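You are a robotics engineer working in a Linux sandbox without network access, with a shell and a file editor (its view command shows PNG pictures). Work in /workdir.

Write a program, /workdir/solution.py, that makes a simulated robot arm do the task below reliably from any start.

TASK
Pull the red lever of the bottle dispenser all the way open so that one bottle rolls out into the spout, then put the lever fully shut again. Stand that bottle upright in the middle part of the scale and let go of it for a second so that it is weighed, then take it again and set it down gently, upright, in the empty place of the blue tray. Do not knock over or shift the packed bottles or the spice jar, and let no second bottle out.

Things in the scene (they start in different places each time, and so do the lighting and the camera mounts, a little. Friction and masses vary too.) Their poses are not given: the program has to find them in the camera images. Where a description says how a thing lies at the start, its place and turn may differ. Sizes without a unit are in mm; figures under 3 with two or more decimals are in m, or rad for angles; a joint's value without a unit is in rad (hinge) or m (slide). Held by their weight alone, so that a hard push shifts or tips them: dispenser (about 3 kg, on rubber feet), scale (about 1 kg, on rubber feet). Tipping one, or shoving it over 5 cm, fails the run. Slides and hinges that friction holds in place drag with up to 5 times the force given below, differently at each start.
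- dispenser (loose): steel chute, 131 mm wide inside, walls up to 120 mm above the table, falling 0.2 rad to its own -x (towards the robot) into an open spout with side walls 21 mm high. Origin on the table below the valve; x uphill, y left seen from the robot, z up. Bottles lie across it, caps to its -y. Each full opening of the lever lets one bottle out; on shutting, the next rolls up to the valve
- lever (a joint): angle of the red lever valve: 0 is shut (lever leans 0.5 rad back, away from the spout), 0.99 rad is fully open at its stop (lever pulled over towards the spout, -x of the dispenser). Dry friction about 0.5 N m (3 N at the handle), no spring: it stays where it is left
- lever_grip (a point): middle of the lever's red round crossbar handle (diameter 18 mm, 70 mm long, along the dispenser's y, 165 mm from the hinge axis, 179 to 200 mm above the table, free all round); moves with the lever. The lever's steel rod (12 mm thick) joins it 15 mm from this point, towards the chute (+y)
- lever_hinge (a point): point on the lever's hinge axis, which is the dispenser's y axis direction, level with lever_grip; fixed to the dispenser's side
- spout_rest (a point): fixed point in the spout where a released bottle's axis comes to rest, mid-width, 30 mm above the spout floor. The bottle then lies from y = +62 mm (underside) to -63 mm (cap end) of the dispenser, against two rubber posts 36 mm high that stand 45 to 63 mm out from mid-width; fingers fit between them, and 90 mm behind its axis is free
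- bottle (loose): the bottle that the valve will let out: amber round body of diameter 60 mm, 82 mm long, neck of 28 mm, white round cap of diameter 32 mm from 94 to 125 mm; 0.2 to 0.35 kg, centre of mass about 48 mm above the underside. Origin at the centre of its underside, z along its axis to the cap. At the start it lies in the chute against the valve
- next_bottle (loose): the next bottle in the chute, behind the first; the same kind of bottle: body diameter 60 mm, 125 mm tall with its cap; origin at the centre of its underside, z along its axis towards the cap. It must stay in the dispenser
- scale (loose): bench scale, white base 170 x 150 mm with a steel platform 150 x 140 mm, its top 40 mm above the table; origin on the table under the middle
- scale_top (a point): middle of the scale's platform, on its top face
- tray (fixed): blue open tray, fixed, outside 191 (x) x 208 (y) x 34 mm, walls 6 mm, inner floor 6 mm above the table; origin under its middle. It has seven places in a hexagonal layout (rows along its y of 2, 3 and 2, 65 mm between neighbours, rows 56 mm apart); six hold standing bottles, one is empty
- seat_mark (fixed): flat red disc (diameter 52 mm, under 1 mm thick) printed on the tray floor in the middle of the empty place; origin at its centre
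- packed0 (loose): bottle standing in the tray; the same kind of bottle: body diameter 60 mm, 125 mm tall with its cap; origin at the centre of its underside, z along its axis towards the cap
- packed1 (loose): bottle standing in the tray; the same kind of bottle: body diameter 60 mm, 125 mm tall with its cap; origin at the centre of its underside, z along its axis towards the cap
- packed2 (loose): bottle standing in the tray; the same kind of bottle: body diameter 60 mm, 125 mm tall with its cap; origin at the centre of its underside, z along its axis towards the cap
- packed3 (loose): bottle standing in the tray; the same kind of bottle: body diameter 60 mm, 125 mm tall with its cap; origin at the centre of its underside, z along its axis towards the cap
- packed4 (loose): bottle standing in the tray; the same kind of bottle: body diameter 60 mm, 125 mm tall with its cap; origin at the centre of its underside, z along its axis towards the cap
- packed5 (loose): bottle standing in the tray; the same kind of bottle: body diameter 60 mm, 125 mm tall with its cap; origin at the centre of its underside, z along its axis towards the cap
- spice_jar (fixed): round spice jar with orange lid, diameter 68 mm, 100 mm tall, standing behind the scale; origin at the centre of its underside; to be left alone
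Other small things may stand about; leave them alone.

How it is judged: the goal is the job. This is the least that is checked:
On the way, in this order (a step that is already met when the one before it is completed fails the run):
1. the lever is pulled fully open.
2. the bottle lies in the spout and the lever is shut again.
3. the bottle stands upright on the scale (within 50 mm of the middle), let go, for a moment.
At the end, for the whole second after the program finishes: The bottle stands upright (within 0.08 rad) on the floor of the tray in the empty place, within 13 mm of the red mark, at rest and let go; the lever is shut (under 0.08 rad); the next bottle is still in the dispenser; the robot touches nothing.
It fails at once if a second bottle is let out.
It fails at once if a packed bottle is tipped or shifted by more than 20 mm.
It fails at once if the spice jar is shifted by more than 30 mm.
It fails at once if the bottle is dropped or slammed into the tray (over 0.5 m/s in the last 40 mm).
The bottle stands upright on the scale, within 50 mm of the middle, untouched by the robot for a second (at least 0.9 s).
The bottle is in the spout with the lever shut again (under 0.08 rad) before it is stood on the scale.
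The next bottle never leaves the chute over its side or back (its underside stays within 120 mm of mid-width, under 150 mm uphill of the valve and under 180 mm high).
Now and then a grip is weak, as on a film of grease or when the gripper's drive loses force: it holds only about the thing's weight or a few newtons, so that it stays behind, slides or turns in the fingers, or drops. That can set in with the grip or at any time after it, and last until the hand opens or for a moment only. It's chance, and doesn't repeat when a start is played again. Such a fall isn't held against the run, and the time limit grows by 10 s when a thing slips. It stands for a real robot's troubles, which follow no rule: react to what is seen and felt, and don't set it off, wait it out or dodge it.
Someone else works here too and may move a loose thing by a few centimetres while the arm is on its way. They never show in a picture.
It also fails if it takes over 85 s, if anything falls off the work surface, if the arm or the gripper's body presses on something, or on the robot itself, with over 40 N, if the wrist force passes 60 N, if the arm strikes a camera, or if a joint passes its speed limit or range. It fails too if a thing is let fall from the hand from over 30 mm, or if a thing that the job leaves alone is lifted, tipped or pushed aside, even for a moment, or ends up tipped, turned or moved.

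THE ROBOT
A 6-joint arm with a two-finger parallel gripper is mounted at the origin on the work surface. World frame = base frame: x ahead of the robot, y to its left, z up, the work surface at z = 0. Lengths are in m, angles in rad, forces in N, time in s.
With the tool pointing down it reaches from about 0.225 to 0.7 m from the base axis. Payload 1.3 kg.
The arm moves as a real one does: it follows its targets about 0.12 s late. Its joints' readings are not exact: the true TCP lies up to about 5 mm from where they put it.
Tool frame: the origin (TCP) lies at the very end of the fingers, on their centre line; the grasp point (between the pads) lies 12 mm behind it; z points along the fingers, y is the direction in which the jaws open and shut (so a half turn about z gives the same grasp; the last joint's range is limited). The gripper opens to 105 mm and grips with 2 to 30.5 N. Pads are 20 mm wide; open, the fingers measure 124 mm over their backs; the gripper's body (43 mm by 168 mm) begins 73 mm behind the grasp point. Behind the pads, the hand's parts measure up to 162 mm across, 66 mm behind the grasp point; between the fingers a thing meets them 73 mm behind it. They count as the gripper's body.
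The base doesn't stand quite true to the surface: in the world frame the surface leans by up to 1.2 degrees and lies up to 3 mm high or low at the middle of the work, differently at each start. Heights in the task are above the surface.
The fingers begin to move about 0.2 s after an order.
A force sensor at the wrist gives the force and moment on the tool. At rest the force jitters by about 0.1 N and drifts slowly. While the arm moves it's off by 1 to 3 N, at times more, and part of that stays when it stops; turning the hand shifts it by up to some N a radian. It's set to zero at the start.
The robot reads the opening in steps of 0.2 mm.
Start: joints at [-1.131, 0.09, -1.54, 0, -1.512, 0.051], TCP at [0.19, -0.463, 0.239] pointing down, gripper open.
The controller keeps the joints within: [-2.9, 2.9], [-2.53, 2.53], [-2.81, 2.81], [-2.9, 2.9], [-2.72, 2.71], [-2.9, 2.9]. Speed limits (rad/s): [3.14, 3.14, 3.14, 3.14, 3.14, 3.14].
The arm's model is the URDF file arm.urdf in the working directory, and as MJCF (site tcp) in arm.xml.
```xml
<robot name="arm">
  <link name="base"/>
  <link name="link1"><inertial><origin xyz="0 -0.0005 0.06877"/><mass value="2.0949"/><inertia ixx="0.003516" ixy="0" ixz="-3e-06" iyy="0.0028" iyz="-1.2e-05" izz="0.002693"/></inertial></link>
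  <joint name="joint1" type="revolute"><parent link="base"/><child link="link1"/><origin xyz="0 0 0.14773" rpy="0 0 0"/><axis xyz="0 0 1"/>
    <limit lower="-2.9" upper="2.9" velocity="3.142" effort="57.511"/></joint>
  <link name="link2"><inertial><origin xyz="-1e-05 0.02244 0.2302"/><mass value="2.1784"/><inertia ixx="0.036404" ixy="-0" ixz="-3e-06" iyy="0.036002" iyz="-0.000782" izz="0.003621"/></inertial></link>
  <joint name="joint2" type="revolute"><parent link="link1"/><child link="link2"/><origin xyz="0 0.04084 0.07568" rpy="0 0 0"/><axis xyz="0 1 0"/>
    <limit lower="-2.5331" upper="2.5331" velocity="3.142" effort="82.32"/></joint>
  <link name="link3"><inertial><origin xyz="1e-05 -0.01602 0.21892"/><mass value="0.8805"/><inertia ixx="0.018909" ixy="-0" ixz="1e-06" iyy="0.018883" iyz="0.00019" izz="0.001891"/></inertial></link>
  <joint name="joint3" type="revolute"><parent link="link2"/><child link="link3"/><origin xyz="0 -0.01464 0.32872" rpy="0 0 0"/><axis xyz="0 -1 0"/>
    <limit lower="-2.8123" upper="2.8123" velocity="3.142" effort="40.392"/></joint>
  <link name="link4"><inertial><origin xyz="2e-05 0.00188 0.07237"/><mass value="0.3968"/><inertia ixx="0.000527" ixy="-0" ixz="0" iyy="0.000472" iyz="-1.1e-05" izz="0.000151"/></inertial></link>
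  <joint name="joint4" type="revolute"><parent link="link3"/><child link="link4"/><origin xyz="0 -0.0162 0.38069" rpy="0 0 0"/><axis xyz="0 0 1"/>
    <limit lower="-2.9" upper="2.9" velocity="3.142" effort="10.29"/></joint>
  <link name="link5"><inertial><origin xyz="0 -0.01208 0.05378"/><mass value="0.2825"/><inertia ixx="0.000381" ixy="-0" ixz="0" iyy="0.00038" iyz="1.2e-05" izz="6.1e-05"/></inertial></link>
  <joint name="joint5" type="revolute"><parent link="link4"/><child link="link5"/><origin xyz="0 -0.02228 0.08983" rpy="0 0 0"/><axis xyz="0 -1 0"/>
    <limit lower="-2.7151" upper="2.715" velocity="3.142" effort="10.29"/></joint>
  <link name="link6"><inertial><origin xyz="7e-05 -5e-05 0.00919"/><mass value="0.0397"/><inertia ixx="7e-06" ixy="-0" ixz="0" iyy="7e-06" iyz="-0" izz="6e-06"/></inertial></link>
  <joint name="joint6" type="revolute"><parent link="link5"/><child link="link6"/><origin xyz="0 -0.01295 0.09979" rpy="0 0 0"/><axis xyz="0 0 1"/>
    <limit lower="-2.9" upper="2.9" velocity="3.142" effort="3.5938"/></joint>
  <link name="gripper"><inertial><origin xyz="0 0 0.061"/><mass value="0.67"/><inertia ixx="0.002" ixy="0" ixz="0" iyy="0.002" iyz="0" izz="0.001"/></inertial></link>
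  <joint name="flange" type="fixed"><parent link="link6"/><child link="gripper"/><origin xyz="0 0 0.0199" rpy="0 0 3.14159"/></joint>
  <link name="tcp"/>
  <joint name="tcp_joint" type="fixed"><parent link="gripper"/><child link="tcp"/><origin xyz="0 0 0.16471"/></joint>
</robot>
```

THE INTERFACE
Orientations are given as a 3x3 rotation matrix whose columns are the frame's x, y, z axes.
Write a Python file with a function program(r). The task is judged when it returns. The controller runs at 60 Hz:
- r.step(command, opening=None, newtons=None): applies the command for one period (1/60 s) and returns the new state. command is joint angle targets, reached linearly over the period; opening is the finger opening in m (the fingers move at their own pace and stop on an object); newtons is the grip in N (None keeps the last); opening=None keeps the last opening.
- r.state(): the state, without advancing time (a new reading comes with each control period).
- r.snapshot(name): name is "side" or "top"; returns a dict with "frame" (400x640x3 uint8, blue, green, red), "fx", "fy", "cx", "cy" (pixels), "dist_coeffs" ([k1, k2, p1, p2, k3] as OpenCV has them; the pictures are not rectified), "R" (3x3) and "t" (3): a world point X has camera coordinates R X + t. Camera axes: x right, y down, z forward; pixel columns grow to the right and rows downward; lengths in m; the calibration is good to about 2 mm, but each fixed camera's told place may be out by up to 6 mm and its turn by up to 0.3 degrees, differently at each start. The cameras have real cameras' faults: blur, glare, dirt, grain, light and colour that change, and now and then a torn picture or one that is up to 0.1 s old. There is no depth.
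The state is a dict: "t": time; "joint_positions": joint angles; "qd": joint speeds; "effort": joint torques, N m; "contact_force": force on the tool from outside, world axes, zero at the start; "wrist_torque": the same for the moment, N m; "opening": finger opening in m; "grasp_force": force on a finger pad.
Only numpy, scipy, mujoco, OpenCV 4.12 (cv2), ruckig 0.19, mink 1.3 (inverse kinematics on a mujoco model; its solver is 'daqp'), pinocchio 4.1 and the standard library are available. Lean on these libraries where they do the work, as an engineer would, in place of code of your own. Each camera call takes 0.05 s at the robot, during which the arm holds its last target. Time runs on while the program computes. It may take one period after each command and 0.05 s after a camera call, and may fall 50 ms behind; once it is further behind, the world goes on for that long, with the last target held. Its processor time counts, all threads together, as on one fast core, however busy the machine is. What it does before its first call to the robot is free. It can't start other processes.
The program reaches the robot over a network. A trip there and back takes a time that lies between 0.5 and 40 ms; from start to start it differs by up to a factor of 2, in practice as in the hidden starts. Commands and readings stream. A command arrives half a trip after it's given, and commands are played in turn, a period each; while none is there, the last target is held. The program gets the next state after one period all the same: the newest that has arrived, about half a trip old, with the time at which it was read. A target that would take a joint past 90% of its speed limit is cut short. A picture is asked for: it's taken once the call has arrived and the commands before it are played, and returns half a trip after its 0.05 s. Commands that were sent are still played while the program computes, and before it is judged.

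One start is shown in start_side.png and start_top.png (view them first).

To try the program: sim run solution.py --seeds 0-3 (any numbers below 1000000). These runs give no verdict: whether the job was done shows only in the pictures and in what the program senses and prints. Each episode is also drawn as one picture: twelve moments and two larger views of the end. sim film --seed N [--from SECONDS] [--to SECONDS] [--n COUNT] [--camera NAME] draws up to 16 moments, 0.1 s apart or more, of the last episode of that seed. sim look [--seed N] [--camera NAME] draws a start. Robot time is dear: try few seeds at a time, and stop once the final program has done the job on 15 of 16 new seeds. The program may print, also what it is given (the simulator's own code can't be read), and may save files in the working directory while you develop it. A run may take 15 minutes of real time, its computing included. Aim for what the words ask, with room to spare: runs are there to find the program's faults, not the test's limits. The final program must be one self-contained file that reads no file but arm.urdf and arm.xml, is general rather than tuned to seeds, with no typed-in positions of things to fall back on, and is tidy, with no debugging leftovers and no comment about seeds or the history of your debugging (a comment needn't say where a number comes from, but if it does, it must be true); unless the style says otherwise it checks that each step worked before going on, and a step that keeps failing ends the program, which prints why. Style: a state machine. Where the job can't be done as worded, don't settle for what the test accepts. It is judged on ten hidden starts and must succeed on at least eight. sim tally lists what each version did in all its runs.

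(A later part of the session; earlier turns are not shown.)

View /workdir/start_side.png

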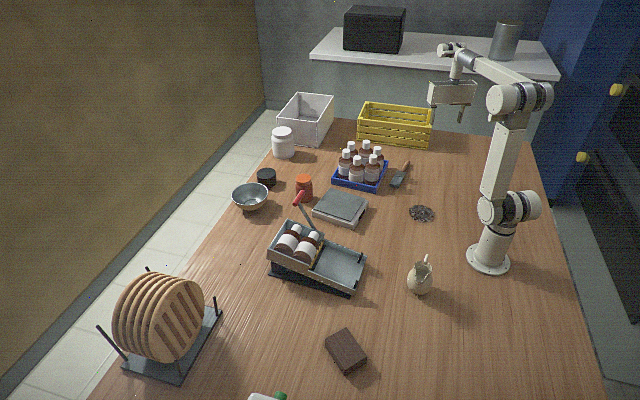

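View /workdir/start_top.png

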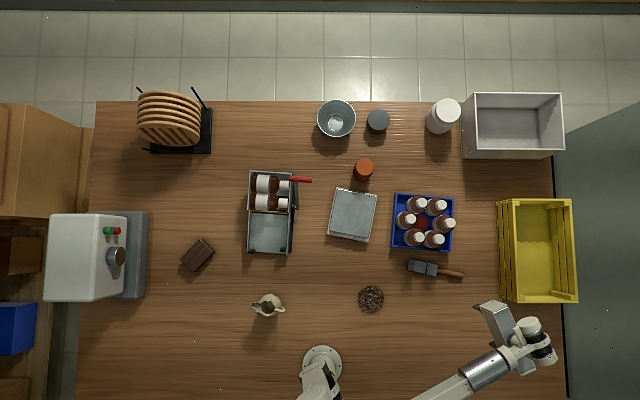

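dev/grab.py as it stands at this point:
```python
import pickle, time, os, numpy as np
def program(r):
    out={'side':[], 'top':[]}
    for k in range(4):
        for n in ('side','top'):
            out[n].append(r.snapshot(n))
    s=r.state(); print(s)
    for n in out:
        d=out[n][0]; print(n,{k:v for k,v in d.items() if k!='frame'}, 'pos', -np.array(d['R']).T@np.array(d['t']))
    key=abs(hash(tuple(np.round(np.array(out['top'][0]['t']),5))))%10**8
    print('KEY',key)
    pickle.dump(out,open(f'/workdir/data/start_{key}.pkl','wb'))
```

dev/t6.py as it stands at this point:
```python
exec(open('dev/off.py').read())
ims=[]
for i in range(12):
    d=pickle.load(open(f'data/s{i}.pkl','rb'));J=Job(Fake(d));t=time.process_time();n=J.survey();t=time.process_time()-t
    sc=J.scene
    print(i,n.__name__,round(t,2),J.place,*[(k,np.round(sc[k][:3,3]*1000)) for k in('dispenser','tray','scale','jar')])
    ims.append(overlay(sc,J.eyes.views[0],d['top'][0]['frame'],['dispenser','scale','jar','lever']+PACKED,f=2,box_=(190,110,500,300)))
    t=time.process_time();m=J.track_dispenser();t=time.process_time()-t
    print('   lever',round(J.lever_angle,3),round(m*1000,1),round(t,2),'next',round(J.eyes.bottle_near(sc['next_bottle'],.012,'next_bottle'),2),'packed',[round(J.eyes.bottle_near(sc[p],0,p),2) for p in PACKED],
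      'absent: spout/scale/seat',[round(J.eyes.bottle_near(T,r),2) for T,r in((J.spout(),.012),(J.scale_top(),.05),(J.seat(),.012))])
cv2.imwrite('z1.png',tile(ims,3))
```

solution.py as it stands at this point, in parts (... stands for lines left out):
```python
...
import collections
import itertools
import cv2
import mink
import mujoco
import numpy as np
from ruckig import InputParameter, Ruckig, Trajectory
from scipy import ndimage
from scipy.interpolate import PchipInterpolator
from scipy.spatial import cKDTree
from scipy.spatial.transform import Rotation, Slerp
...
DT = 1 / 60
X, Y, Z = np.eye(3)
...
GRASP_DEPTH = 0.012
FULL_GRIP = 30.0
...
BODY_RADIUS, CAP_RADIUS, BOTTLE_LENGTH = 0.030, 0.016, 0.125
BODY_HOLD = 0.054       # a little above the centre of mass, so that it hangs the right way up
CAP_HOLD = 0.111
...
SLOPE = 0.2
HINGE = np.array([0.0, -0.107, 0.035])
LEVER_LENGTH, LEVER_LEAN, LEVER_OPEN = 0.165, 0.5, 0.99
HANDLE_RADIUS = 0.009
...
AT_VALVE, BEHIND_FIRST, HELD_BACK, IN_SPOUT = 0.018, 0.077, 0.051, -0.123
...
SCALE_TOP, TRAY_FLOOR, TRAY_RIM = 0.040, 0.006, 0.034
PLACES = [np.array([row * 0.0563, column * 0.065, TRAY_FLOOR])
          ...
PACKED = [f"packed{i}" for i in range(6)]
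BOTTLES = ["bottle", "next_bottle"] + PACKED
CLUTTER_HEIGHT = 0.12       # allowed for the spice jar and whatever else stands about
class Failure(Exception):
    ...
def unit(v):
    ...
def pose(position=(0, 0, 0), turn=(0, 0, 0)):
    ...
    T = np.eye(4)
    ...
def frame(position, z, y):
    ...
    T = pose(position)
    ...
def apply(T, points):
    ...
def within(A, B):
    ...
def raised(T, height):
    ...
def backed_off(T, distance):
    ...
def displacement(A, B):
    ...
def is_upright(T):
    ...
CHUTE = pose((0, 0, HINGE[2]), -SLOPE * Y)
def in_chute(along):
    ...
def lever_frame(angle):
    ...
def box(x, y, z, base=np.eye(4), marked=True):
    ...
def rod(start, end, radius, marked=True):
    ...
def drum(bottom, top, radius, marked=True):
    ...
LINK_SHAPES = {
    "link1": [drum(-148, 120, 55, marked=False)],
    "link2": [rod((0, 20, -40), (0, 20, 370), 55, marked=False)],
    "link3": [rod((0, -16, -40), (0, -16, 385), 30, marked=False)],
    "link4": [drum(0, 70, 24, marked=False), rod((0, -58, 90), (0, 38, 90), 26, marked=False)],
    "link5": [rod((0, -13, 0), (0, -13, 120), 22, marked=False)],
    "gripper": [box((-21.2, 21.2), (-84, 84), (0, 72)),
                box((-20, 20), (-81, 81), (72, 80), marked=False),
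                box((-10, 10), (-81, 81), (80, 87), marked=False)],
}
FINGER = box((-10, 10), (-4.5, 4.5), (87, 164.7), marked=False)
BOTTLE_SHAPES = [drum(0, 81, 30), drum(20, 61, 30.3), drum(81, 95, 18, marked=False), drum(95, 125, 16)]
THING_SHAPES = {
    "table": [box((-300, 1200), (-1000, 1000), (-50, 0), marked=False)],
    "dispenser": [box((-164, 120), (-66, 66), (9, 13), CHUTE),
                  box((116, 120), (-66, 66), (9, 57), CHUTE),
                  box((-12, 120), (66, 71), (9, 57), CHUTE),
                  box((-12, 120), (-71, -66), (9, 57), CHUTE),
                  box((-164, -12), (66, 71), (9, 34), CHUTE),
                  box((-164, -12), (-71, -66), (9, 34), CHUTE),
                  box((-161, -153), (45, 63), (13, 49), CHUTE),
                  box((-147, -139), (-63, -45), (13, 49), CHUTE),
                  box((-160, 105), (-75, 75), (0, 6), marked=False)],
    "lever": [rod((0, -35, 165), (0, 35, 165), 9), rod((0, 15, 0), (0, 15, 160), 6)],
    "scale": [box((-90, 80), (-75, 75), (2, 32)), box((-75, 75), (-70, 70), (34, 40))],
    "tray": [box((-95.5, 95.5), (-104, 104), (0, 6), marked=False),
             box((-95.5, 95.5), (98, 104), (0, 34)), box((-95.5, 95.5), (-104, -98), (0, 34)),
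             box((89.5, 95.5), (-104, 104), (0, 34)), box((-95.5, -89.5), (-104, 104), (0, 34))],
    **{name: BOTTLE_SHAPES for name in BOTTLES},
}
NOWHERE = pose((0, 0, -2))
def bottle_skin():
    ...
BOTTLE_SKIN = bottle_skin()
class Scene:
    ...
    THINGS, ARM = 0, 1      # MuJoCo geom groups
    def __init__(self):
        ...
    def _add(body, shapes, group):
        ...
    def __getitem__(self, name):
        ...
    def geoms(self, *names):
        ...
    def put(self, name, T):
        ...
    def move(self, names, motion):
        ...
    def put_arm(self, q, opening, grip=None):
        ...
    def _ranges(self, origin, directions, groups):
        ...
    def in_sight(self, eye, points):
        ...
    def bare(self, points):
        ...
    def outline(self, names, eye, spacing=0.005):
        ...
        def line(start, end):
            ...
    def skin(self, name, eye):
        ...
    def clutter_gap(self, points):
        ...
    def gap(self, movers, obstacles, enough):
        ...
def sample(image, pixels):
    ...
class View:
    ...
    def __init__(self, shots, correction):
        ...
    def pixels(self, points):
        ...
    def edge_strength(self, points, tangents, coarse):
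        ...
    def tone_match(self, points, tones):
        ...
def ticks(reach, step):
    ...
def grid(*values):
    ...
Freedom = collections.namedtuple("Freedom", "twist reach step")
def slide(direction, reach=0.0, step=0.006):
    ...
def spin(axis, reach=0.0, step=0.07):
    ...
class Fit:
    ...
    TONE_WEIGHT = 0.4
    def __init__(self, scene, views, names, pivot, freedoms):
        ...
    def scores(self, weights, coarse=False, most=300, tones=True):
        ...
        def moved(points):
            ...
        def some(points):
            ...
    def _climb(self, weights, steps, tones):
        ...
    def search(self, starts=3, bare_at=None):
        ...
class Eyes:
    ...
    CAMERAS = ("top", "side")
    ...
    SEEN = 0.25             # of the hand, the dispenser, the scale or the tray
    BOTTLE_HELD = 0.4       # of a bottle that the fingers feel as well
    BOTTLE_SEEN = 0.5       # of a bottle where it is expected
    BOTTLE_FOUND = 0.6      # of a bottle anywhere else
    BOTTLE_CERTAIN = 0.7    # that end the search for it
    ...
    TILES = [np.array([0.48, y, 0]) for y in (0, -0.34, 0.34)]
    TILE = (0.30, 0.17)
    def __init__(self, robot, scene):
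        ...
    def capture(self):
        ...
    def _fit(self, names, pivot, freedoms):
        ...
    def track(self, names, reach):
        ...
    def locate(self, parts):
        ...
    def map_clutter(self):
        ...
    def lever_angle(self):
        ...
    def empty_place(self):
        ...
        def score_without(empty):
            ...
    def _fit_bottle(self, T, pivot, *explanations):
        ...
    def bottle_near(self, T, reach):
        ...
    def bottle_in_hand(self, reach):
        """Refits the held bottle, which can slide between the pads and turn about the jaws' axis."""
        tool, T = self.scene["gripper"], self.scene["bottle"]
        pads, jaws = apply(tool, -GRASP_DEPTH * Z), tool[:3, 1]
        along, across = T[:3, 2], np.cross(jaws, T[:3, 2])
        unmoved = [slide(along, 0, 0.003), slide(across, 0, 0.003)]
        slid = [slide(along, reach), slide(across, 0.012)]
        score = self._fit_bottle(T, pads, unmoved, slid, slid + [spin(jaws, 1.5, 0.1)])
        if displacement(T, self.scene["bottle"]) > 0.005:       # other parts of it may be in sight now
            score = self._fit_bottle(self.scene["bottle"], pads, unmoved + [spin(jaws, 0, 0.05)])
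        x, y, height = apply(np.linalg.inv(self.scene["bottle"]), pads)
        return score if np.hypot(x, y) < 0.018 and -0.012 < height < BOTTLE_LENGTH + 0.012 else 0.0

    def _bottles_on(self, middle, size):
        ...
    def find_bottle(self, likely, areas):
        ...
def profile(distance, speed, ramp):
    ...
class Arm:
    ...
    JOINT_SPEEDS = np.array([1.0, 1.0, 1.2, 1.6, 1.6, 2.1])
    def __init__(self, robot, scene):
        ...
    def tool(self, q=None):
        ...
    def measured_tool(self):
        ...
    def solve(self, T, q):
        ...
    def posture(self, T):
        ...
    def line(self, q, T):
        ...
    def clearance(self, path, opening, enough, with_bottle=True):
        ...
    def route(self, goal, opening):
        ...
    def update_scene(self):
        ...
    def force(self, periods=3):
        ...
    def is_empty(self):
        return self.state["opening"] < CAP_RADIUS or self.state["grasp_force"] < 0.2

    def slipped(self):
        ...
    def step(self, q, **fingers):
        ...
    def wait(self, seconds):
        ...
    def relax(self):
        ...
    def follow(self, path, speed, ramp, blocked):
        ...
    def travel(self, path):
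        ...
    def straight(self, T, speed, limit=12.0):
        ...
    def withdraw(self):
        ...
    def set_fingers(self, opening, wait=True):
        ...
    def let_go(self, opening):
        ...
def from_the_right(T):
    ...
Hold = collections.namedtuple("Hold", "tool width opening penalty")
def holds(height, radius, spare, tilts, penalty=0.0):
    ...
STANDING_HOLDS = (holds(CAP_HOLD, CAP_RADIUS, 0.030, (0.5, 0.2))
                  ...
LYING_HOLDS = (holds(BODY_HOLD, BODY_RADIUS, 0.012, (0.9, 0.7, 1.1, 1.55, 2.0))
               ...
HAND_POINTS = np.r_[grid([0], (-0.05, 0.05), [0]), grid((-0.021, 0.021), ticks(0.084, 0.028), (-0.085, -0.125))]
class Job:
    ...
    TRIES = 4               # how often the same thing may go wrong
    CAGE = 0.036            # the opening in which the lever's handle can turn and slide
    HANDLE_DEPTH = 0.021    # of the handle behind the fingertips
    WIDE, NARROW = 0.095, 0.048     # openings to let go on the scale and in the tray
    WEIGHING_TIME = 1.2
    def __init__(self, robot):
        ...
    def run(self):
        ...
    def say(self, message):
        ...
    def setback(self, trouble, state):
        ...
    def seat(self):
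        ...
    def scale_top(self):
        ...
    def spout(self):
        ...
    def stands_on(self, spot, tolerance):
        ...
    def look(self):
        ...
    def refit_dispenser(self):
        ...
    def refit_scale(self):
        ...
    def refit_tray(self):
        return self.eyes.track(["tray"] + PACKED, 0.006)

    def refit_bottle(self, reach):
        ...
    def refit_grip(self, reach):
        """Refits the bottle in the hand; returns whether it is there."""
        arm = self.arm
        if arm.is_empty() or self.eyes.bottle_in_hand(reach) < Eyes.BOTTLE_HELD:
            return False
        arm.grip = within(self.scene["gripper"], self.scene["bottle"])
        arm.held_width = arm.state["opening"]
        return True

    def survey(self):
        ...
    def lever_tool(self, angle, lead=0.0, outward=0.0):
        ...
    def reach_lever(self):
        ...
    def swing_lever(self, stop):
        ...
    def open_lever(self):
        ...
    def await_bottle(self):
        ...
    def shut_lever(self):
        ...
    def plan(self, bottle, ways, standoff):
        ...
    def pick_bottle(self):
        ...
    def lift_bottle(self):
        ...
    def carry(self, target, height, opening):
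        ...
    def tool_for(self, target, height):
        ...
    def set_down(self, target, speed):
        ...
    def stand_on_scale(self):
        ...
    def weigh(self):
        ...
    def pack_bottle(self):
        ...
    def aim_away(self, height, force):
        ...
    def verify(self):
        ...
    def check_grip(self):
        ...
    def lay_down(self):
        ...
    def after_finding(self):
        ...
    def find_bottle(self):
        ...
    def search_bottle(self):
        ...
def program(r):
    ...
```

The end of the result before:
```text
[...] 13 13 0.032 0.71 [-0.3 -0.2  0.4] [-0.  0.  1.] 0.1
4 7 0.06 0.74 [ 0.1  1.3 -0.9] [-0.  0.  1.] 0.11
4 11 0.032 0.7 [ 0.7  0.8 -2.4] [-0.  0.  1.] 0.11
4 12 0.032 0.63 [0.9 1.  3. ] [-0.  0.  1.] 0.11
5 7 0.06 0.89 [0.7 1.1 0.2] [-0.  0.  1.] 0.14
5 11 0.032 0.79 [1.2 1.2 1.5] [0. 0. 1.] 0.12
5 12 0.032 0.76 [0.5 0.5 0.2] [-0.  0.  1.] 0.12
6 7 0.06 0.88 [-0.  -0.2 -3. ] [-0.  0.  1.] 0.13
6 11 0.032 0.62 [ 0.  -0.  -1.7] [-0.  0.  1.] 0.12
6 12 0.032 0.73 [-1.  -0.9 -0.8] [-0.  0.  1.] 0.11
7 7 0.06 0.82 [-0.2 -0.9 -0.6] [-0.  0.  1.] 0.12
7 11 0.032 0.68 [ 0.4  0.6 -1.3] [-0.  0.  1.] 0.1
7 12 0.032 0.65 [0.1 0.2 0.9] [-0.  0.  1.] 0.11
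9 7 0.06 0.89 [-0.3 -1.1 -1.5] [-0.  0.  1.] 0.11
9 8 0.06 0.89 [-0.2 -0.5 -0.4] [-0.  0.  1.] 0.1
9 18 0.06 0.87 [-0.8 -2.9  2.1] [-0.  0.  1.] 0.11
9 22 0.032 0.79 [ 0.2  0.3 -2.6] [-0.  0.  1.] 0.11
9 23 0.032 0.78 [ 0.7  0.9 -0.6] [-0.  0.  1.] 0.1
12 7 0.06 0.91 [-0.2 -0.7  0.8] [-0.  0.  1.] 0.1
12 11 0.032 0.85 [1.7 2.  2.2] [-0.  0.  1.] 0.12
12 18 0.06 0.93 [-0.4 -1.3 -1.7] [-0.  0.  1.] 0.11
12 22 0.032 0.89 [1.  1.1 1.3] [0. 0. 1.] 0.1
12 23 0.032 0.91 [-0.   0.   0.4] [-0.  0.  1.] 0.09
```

```bash
cd /workdir; python3 - <<'E'
exec(open('dev/ed.py').read())
rep('''pads, unmoved + [spin(jaws, 0, 0.05)])''','''pads, unmoved, unmoved + [spin(jaws, 0, 0.05)])''')
rep('''        return self.state["opening"] < CAP_RADIUS or self.state["grasp_force"] < 0.2''','''        return self.state["opening"] < CAP_RADIUS''')
rep('''        if arm.is_empty() or self.eyes.bottle_in_hand(reach) < Eyes.BOTTLE_HELD:''','''        felt = not arm.is_empty() and arm.state["grasp_force"] > 0.2
        if not felt or self.eyes.bottle_in_hand(reach) < Eyes.BOTTLE_HELD:''')
rep('''self.eyes.track(["tray"] + PACKED, 0.006)''','''self.eyes.track(["tray"] + PACKED, 0.018)''')
save()
E
cat > dev/grab.py <<'E'
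import pickle, numpy as np
def program(r):
    out={n:[r.snapshot(n) for k in range(3)] for n in ('top','side')}
    key=int(abs(out['top'][0]['t']).sum()*1e8)%10**7
    print('KEY',key)
    pickle.dump(out,open(f'/workdir/data/start_{key}.pkl','wb'))
E
sim run dev/grab.py --seeds 100-135 > dev/grab.log; i=100; for k in $(grep KEY dev/grab.log | awk '{print $2}'); do mv data/start_$k.pkl data/s$i.pkl; i=$((i+1)); done
cat > dev/t6.py <<'E'
exec(open('dev/off.py').read())
from multiprocessing import Pool
def one(i):
    rec=[];f=Eyes._fit
    def g(self,names,p,fr):
        o=f(self,names,p,fr);rec.append(round(float(o[0]),2));return o
    Eyes._fit=g
    d=pickle.load(open(f'data/s{i}.pkl','rb'));J=Job(Fake(d));n=J.survey();sc=J.scene;Eyes._fit=f
    txt=f"{i} {n.__name__} {rec} {J.place[:2]} "+' '.join(f"{np.round(sc[k][:3,3]*1000)} {np.arctan2(sc[k][1,0],sc[k][0,0]):.2f}" for k in('dispenser','tray','scale'))+f" r_seat {np.linalg.norm(J.seat()[:2,3]):.3f} {[None if c is None else round(np.linalg.norm(c)*1000) for c in J.eyes.corrections.values()]}"
    return txt,overlay(sc,J.eyes.views[0],d['top'][0]['frame'],['dispenser','scale','lever']+PACKED,f=1,box_=(180,130,500,300),gain=1)
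cv2.circle_=cv2.circle
R=Pool(4).map(one,range(100,136))
for t,_ in R: print(t)
cv2.imwrite('z1.png',tile([i for _,i in R],6))
E
OMP_NUM_THREADS=1 OPENBLAS_NUM_THREADS=1 python3 dev/t6.py
```

View /workdir/z1.png

```text
  0.0 s  the scale is not to be seen
multiprocessing.pool.RemoteTraceback: 
"""
Traceback (most recent call last):
  File "/workdir/dev/t6.py", line 9, in one
    txt=f"{i} {n.__name__} {rec} {J.place[:2]} "+' '.join(f"{np.round(sc[k][:3,3]*1000)} {np.arctan2(sc[k][1,0],sc[k][0,0]):.2f}" for k in('dispenser','tray','scale'))+f" r_seat {np.linalg.norm(J.seat()[:2,3]):.3f} {[None if c is None else round(np.linalg.norm(c)*1000) for c in J.eyes.corrections.values()]}"
                                  ~~~~~~~^^^^
TypeError: 'NoneType' object is not subscriptable
"""

The above exception was the direct cause of the following exception:

Traceback (most recent call last):
  File "/workdir/dev/t6.py", line 12, in <module>
    R=Pool(4).map(one,range(100,136))
TypeError: 'NoneType' object is not subscriptable
```

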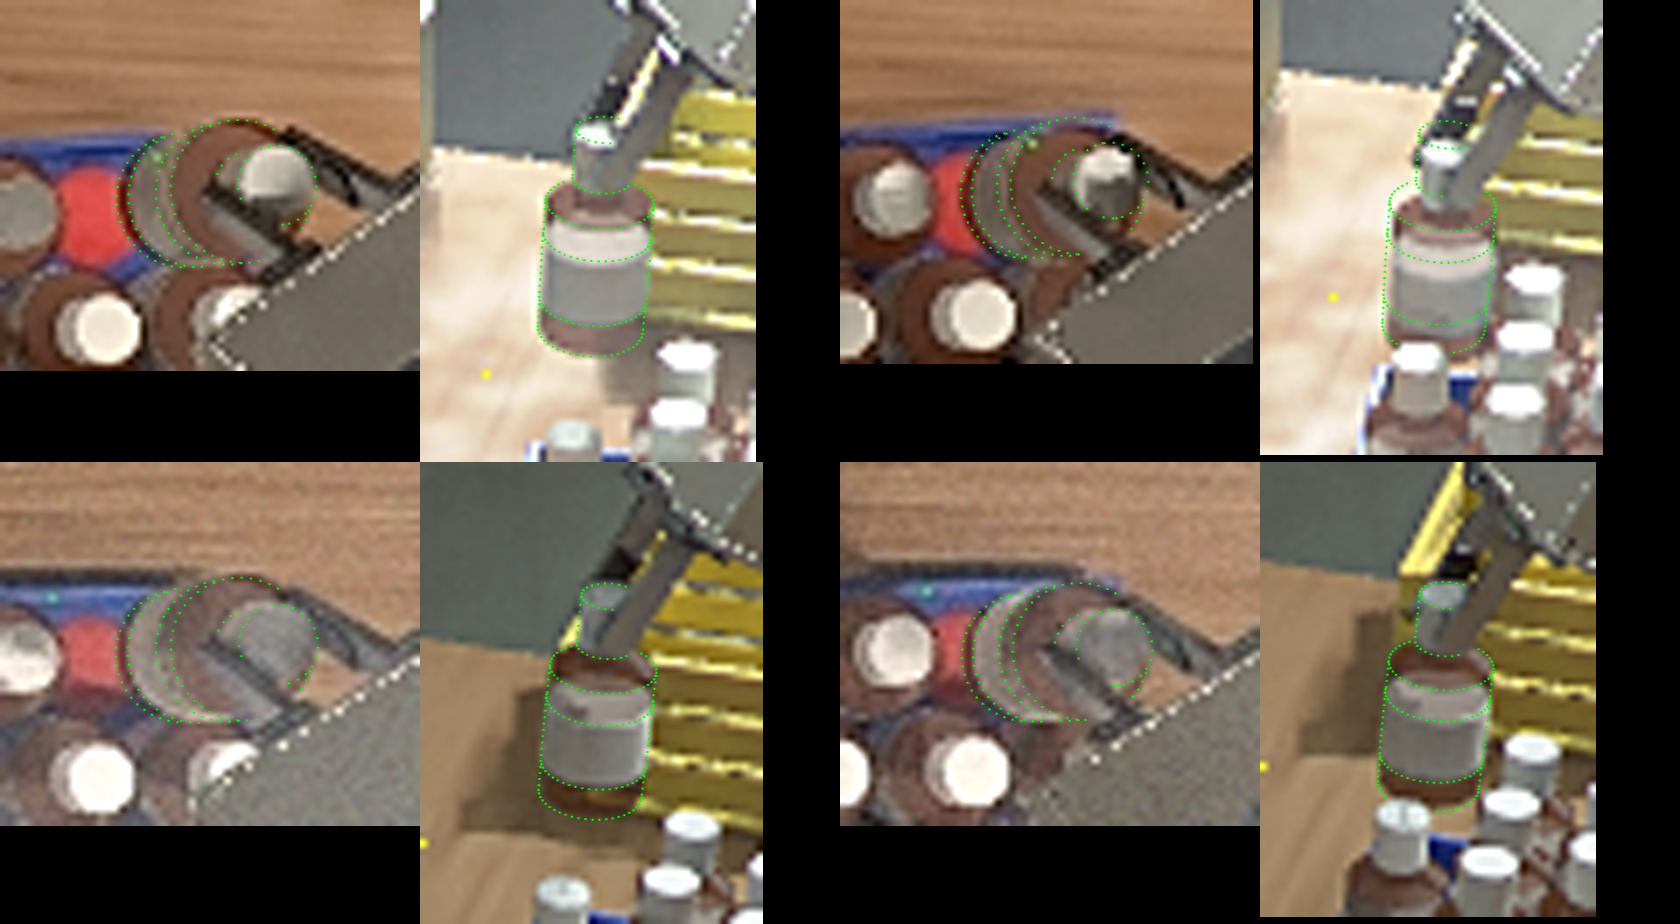

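```bash
cd /workdir; sed -i 's/;Eyes._fit=f$/;Eyes._fit=f\n    if J.place is None: J.place=np.zeros(3)/' dev/t6.py; sed -i "s/f=1,box_/f=2,box_/; s/cv2.imwrite('z1.png',tile(\[i for _,i in R\],6))/cv2.imwrite('z1.png',cv2.resize(tile([i for _,i in R],6),None,fx=.6,fy=.6,interpolation=cv2.INTER_AREA))/" dev/t6.py; OMP_NUM_THREADS=1 OPENBLAS_NUM_THREADS=1 python3 dev/t6.py
```

View /workdir/z1.png

```text
  0.0 s  the scale is not to be seen
100 reach_lever [0.49, 0.45, 0.52] [ 0.0563 -0.0325] [525. 295.  -5.] 0.19 [ 524. -255.    0.] -0.01 [547. -46.  -1.] 0.02 r_seat 0.648 [9, 7]
101 reach_lever [0.5, 0.42, 0.53] [ 0.0563 -0.0325] [556. 189.  -6.] -0.04 [ 518. -394.   -2.] -0.10 [ 523. -135.   -6.] 0.04 r_seat 0.716 [2, 6]
102 survey [0.44, 0.41, 0.24] [0. 0.] [448. 369.   3.] 0.10 [ 559. -222.   -3.] 0.13 [527. 168.   0.] 0.19 r_seat 0.601 [6, 9]
103 reach_lever [0.46, 0.38, 0.49] [0.    0.065] [486. 237.  -6.] 0.14 [ 415. -294.   -6.] 0.09 [472. -66.  -6.] -0.16 r_seat 0.469 [11, 2]
104 reach_lever [0.47, 0.42, 0.39] [ 0.0563 -0.0325] [514. 199.  -6.] 0.00 [ 440. -299.   -6.] 0.04 [512. -35.  -6.] 0.01 r_seat 0.596 [2, 8]
105 reach_lever [0.43, 0.37, 0.33] [ 0.0563 -0.0325] [606. 179.  -3.] 0.00 [ 459. -365.    0.] 0.17 [523. 181.   4.] 0.08 r_seat 0.648 [13, 4]
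106 reach_lever [0.5, 0.48, 0.46] [0. 0.] [477. 264.  -5.] 0.18 [ 539. -376.   -6.] 0.11 [485. -45.  -5.] -0.20 r_seat 0.657 [3, 6]
107 reach_lever [0.39, 0.45, 0.56] [0.    0.065] [462. 311.  -6.] 0.04 [ 451. -349.   -6.] 0.25 [ 542. -104.   -6.] 0.19 r_seat 0.521 [5, 6]
108 reach_lever [0.5, 0.42, 0.52] [0.    0.065] [468. 272.   5.] -0.05 [ 580. -276.    2.] 0.21 [524. -21.   4.] -0.13 r_seat 0.605 [5, 7]
109 reach_lever [0.48, 0.43, 0.51] [0.0563 0.0325] [582. 225.  -6.] 0.07 [ 645. -202.    3.] 0.09 [561.   6.  -2.] 0.14 r_seat 0.717 [11, 3]
110 reach_lever [0.48, 0.44, 0.5] [-0.0563 -0.0325] [498. 324.  -4.] -0.06 [ 438. -318.   -3.] -0.07 [547. -31.  -2.] 0.05 r_seat 0.513 [8, 17]
111 reach_lever [0.51, 0.43, 0.44] [ 0.0563 -0.0325] [576. 155.   0.] 0.12 [ 464. -388.    4.] -0.24 [ 502. -126.    4.] 0.18 r_seat 0.670 [8, 8]
112 reach_lever [0.47, 0.45, 0.54] [0. 0.] [571. 183.  -6.] -0.11 [ 544. -300.   -1.] 0.16 [571. -32.  -2.] 0.01 r_seat 0.622 [5, 9]
113 reach_lever [0.46, 0.43, 0.52] [-0.0563  0.0325] [432. 368.   5.] 0.02 [ 546. -386.   -4.] 0.24 [ 520. -109.   -0.] 0.09 r_seat 0.608 [6, 11]
114 reach_lever [0.46, 0.44, 0.47] [ 0.    -0.065] [532. 321.  -6.] 0.08 [ 552. -308.   -5.] -0.05 [608.  68.  -6.] 0.19 r_seat 0.663 [8, 6]
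115 reach_lever [0.44, 0.38, 0.38] [0. 0.] [472. 322.  -0.] -0.12 [ 628. -211.   -2.] 0.09 [439.  12.   2.] 0.06 r_seat 0.663 [1, 6]
116 reach_lever [0.47, 0.34, 0.43] [0.0563 0.0325] [558. 191.   4.] 0.04 [ 458. -313.    3.] -0.23 [546. -74.   5.] -0.09 r_seat 0.597 [None, 4]
117 reach_lever [0.49, 0.45, 0.53] [ 0.    -0.065] [460. 363.   6.] 0.04 [ 614. -258.   -6.] -0.25 [430.  90.   4.] 0.14 r_seat 0.678 [5, 3]
118 reach_lever [0.49, 0.4, 0.48] [-0.0563 -0.0325] [549. 271.   5.] 0.04 [ 543. -351.   -5.] 0.10 [505.   0.   2.] 0.04 r_seat 0.625 [2, 3]
119 reach_lever [0.46, 0.43, 0.52] [0.    0.065] [504. 297.   2.] 0.11 [ 474. -312.   -3.] 0.28 [428. -43.  -2.] -0.05 r_seat 0.520 [5, 8]
120 reach_lever [0.47, 0.39, 0.49] [0.0563 0.0325] [514. 344.  -6.] 0.07 [ 504. -249.   -4.] 0.24 [546.  53.  -6.] -0.05 r_seat 0.588 [7, 7]
121 reach_lever [0.49, 0.46, 0.46] [0. 0.] [602. 178.  -2.] 0.06 [ 573. -376.   -6.] -0.29 [578. -98.   0.] 0.04 r_seat 0.685 [9, 10]
122 reach_lever [0.5, 0.42, 0.51] [0.0563 0.0325] [527. 205.  -5.] 0.13 [ 544. -346.    1.] -0.25 [516. -53.  -2.] 0.00 r_seat 0.690 [6, 11]
123 reach_lever [0.48, 0.34, 0.36] [-0.0563  0.0325] [529. 258.   6.] -0.06 [ 526. -421.   -0.] 0.01 [ 540. -130.    2.] 0.06 r_seat 0.610 [6, 3]
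124 reach_lever [0.47, 0.4, 0.5] [0.    0.065] [576. 228.  -6.] 0.09 [ 529. -335.   -6.] -0.26 [528. -65.  -6.] -0.00 r_seat 0.610 [12, 5]
125 reach_lever [0.45, 0.34, 0.51] [ 0.    -0.065] [535. 233.  -1.] -0.09 [ 472. -435.   -4.] 0.16 [456. -21.  -3.] -0.18 r_seat 0.694 [6, 4]
126 reach_lever [0.4, 0.37, 0.49] [0.    0.065] [548. 280.  -5.] -0.08 [ 588. -303.    3.] 0.14 [546. -30.  -3.] -0.07 r_seat 0.626 [6, 6]
127 reach_lever [0.48, 0.4, 0.44] [ 0.    -0.065] [502. 304.  -3.] -0.03 [ 500. -289.   -6.] 0.22 [476.  78.  -6.] -0.08 r_seat 0.624 [1, 8]
128 reach_lever [0.42, 0.41, 0.47] [-0.0563  0.0325] [500. 205.   4.] -0.09 [ 482. -386.   -0.] -0.27 [563. -40.   1.] -0.08 r_seat 0.553 [4, 4]
129 reach_lever [0.45, 0.41, 0.53] [0. 0.] [536. 213.   5.] 0.11 [ 570. -387.   -2.] 0.11 [554. -47.   3.] 0.10 r_seat 0.689 [3, 6]
130 reach_lever [0.5, 0.46, 0.49] [ 0.    -0.065] [421. 317.   3.] 0.12 [ 456. -372.   -2.] 0.18 [582. -36.   0.] 0.00 r_seat 0.639 [4, 5]
131 reach_lever [0.5, 0.47, 0.55] [0.    0.065] [443. 306.  -6.] -0.10 [ 480. -200.   -2.] -0.09 [546.  71.  -6.] -0.17 r_seat 0.504 [4, 6]
132 reach_lever [0.48, 0.44, 0.5] [ 0.    -0.065] [504. 330.  -6.] 0.14 [ 664. -216.   -3.] -0.30 [534. 113.  -6.] -0.11 r_seat 0.702 [6, 3]
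133 reach_lever [0.42, 0.4, 0.43] [0.    0.065] [477. 374.  -6.] 0.06 [ 589. -194.   -2.] 0.09 [505. 110.  -2.] 0.01 r_seat 0.598 [4, 8]
134 reach_lever [0.47, 0.41, 0.51] [0.0563 0.0325] [524. 340.   3.] -0.02 [ 551. -250.   -5.] 0.10 [515.  36.  -2.] -0.18 r_seat 0.640 [6, 2]
135 reach_lever [0.49, 0.47, 0.52] [-0.0563  0.0325] [528. 307.  -6.] -0.05 [ 570. -220.    2.] 0.13 [448.  94.  -2.] -0.05 r_seat 0.546 [7, 6]
```

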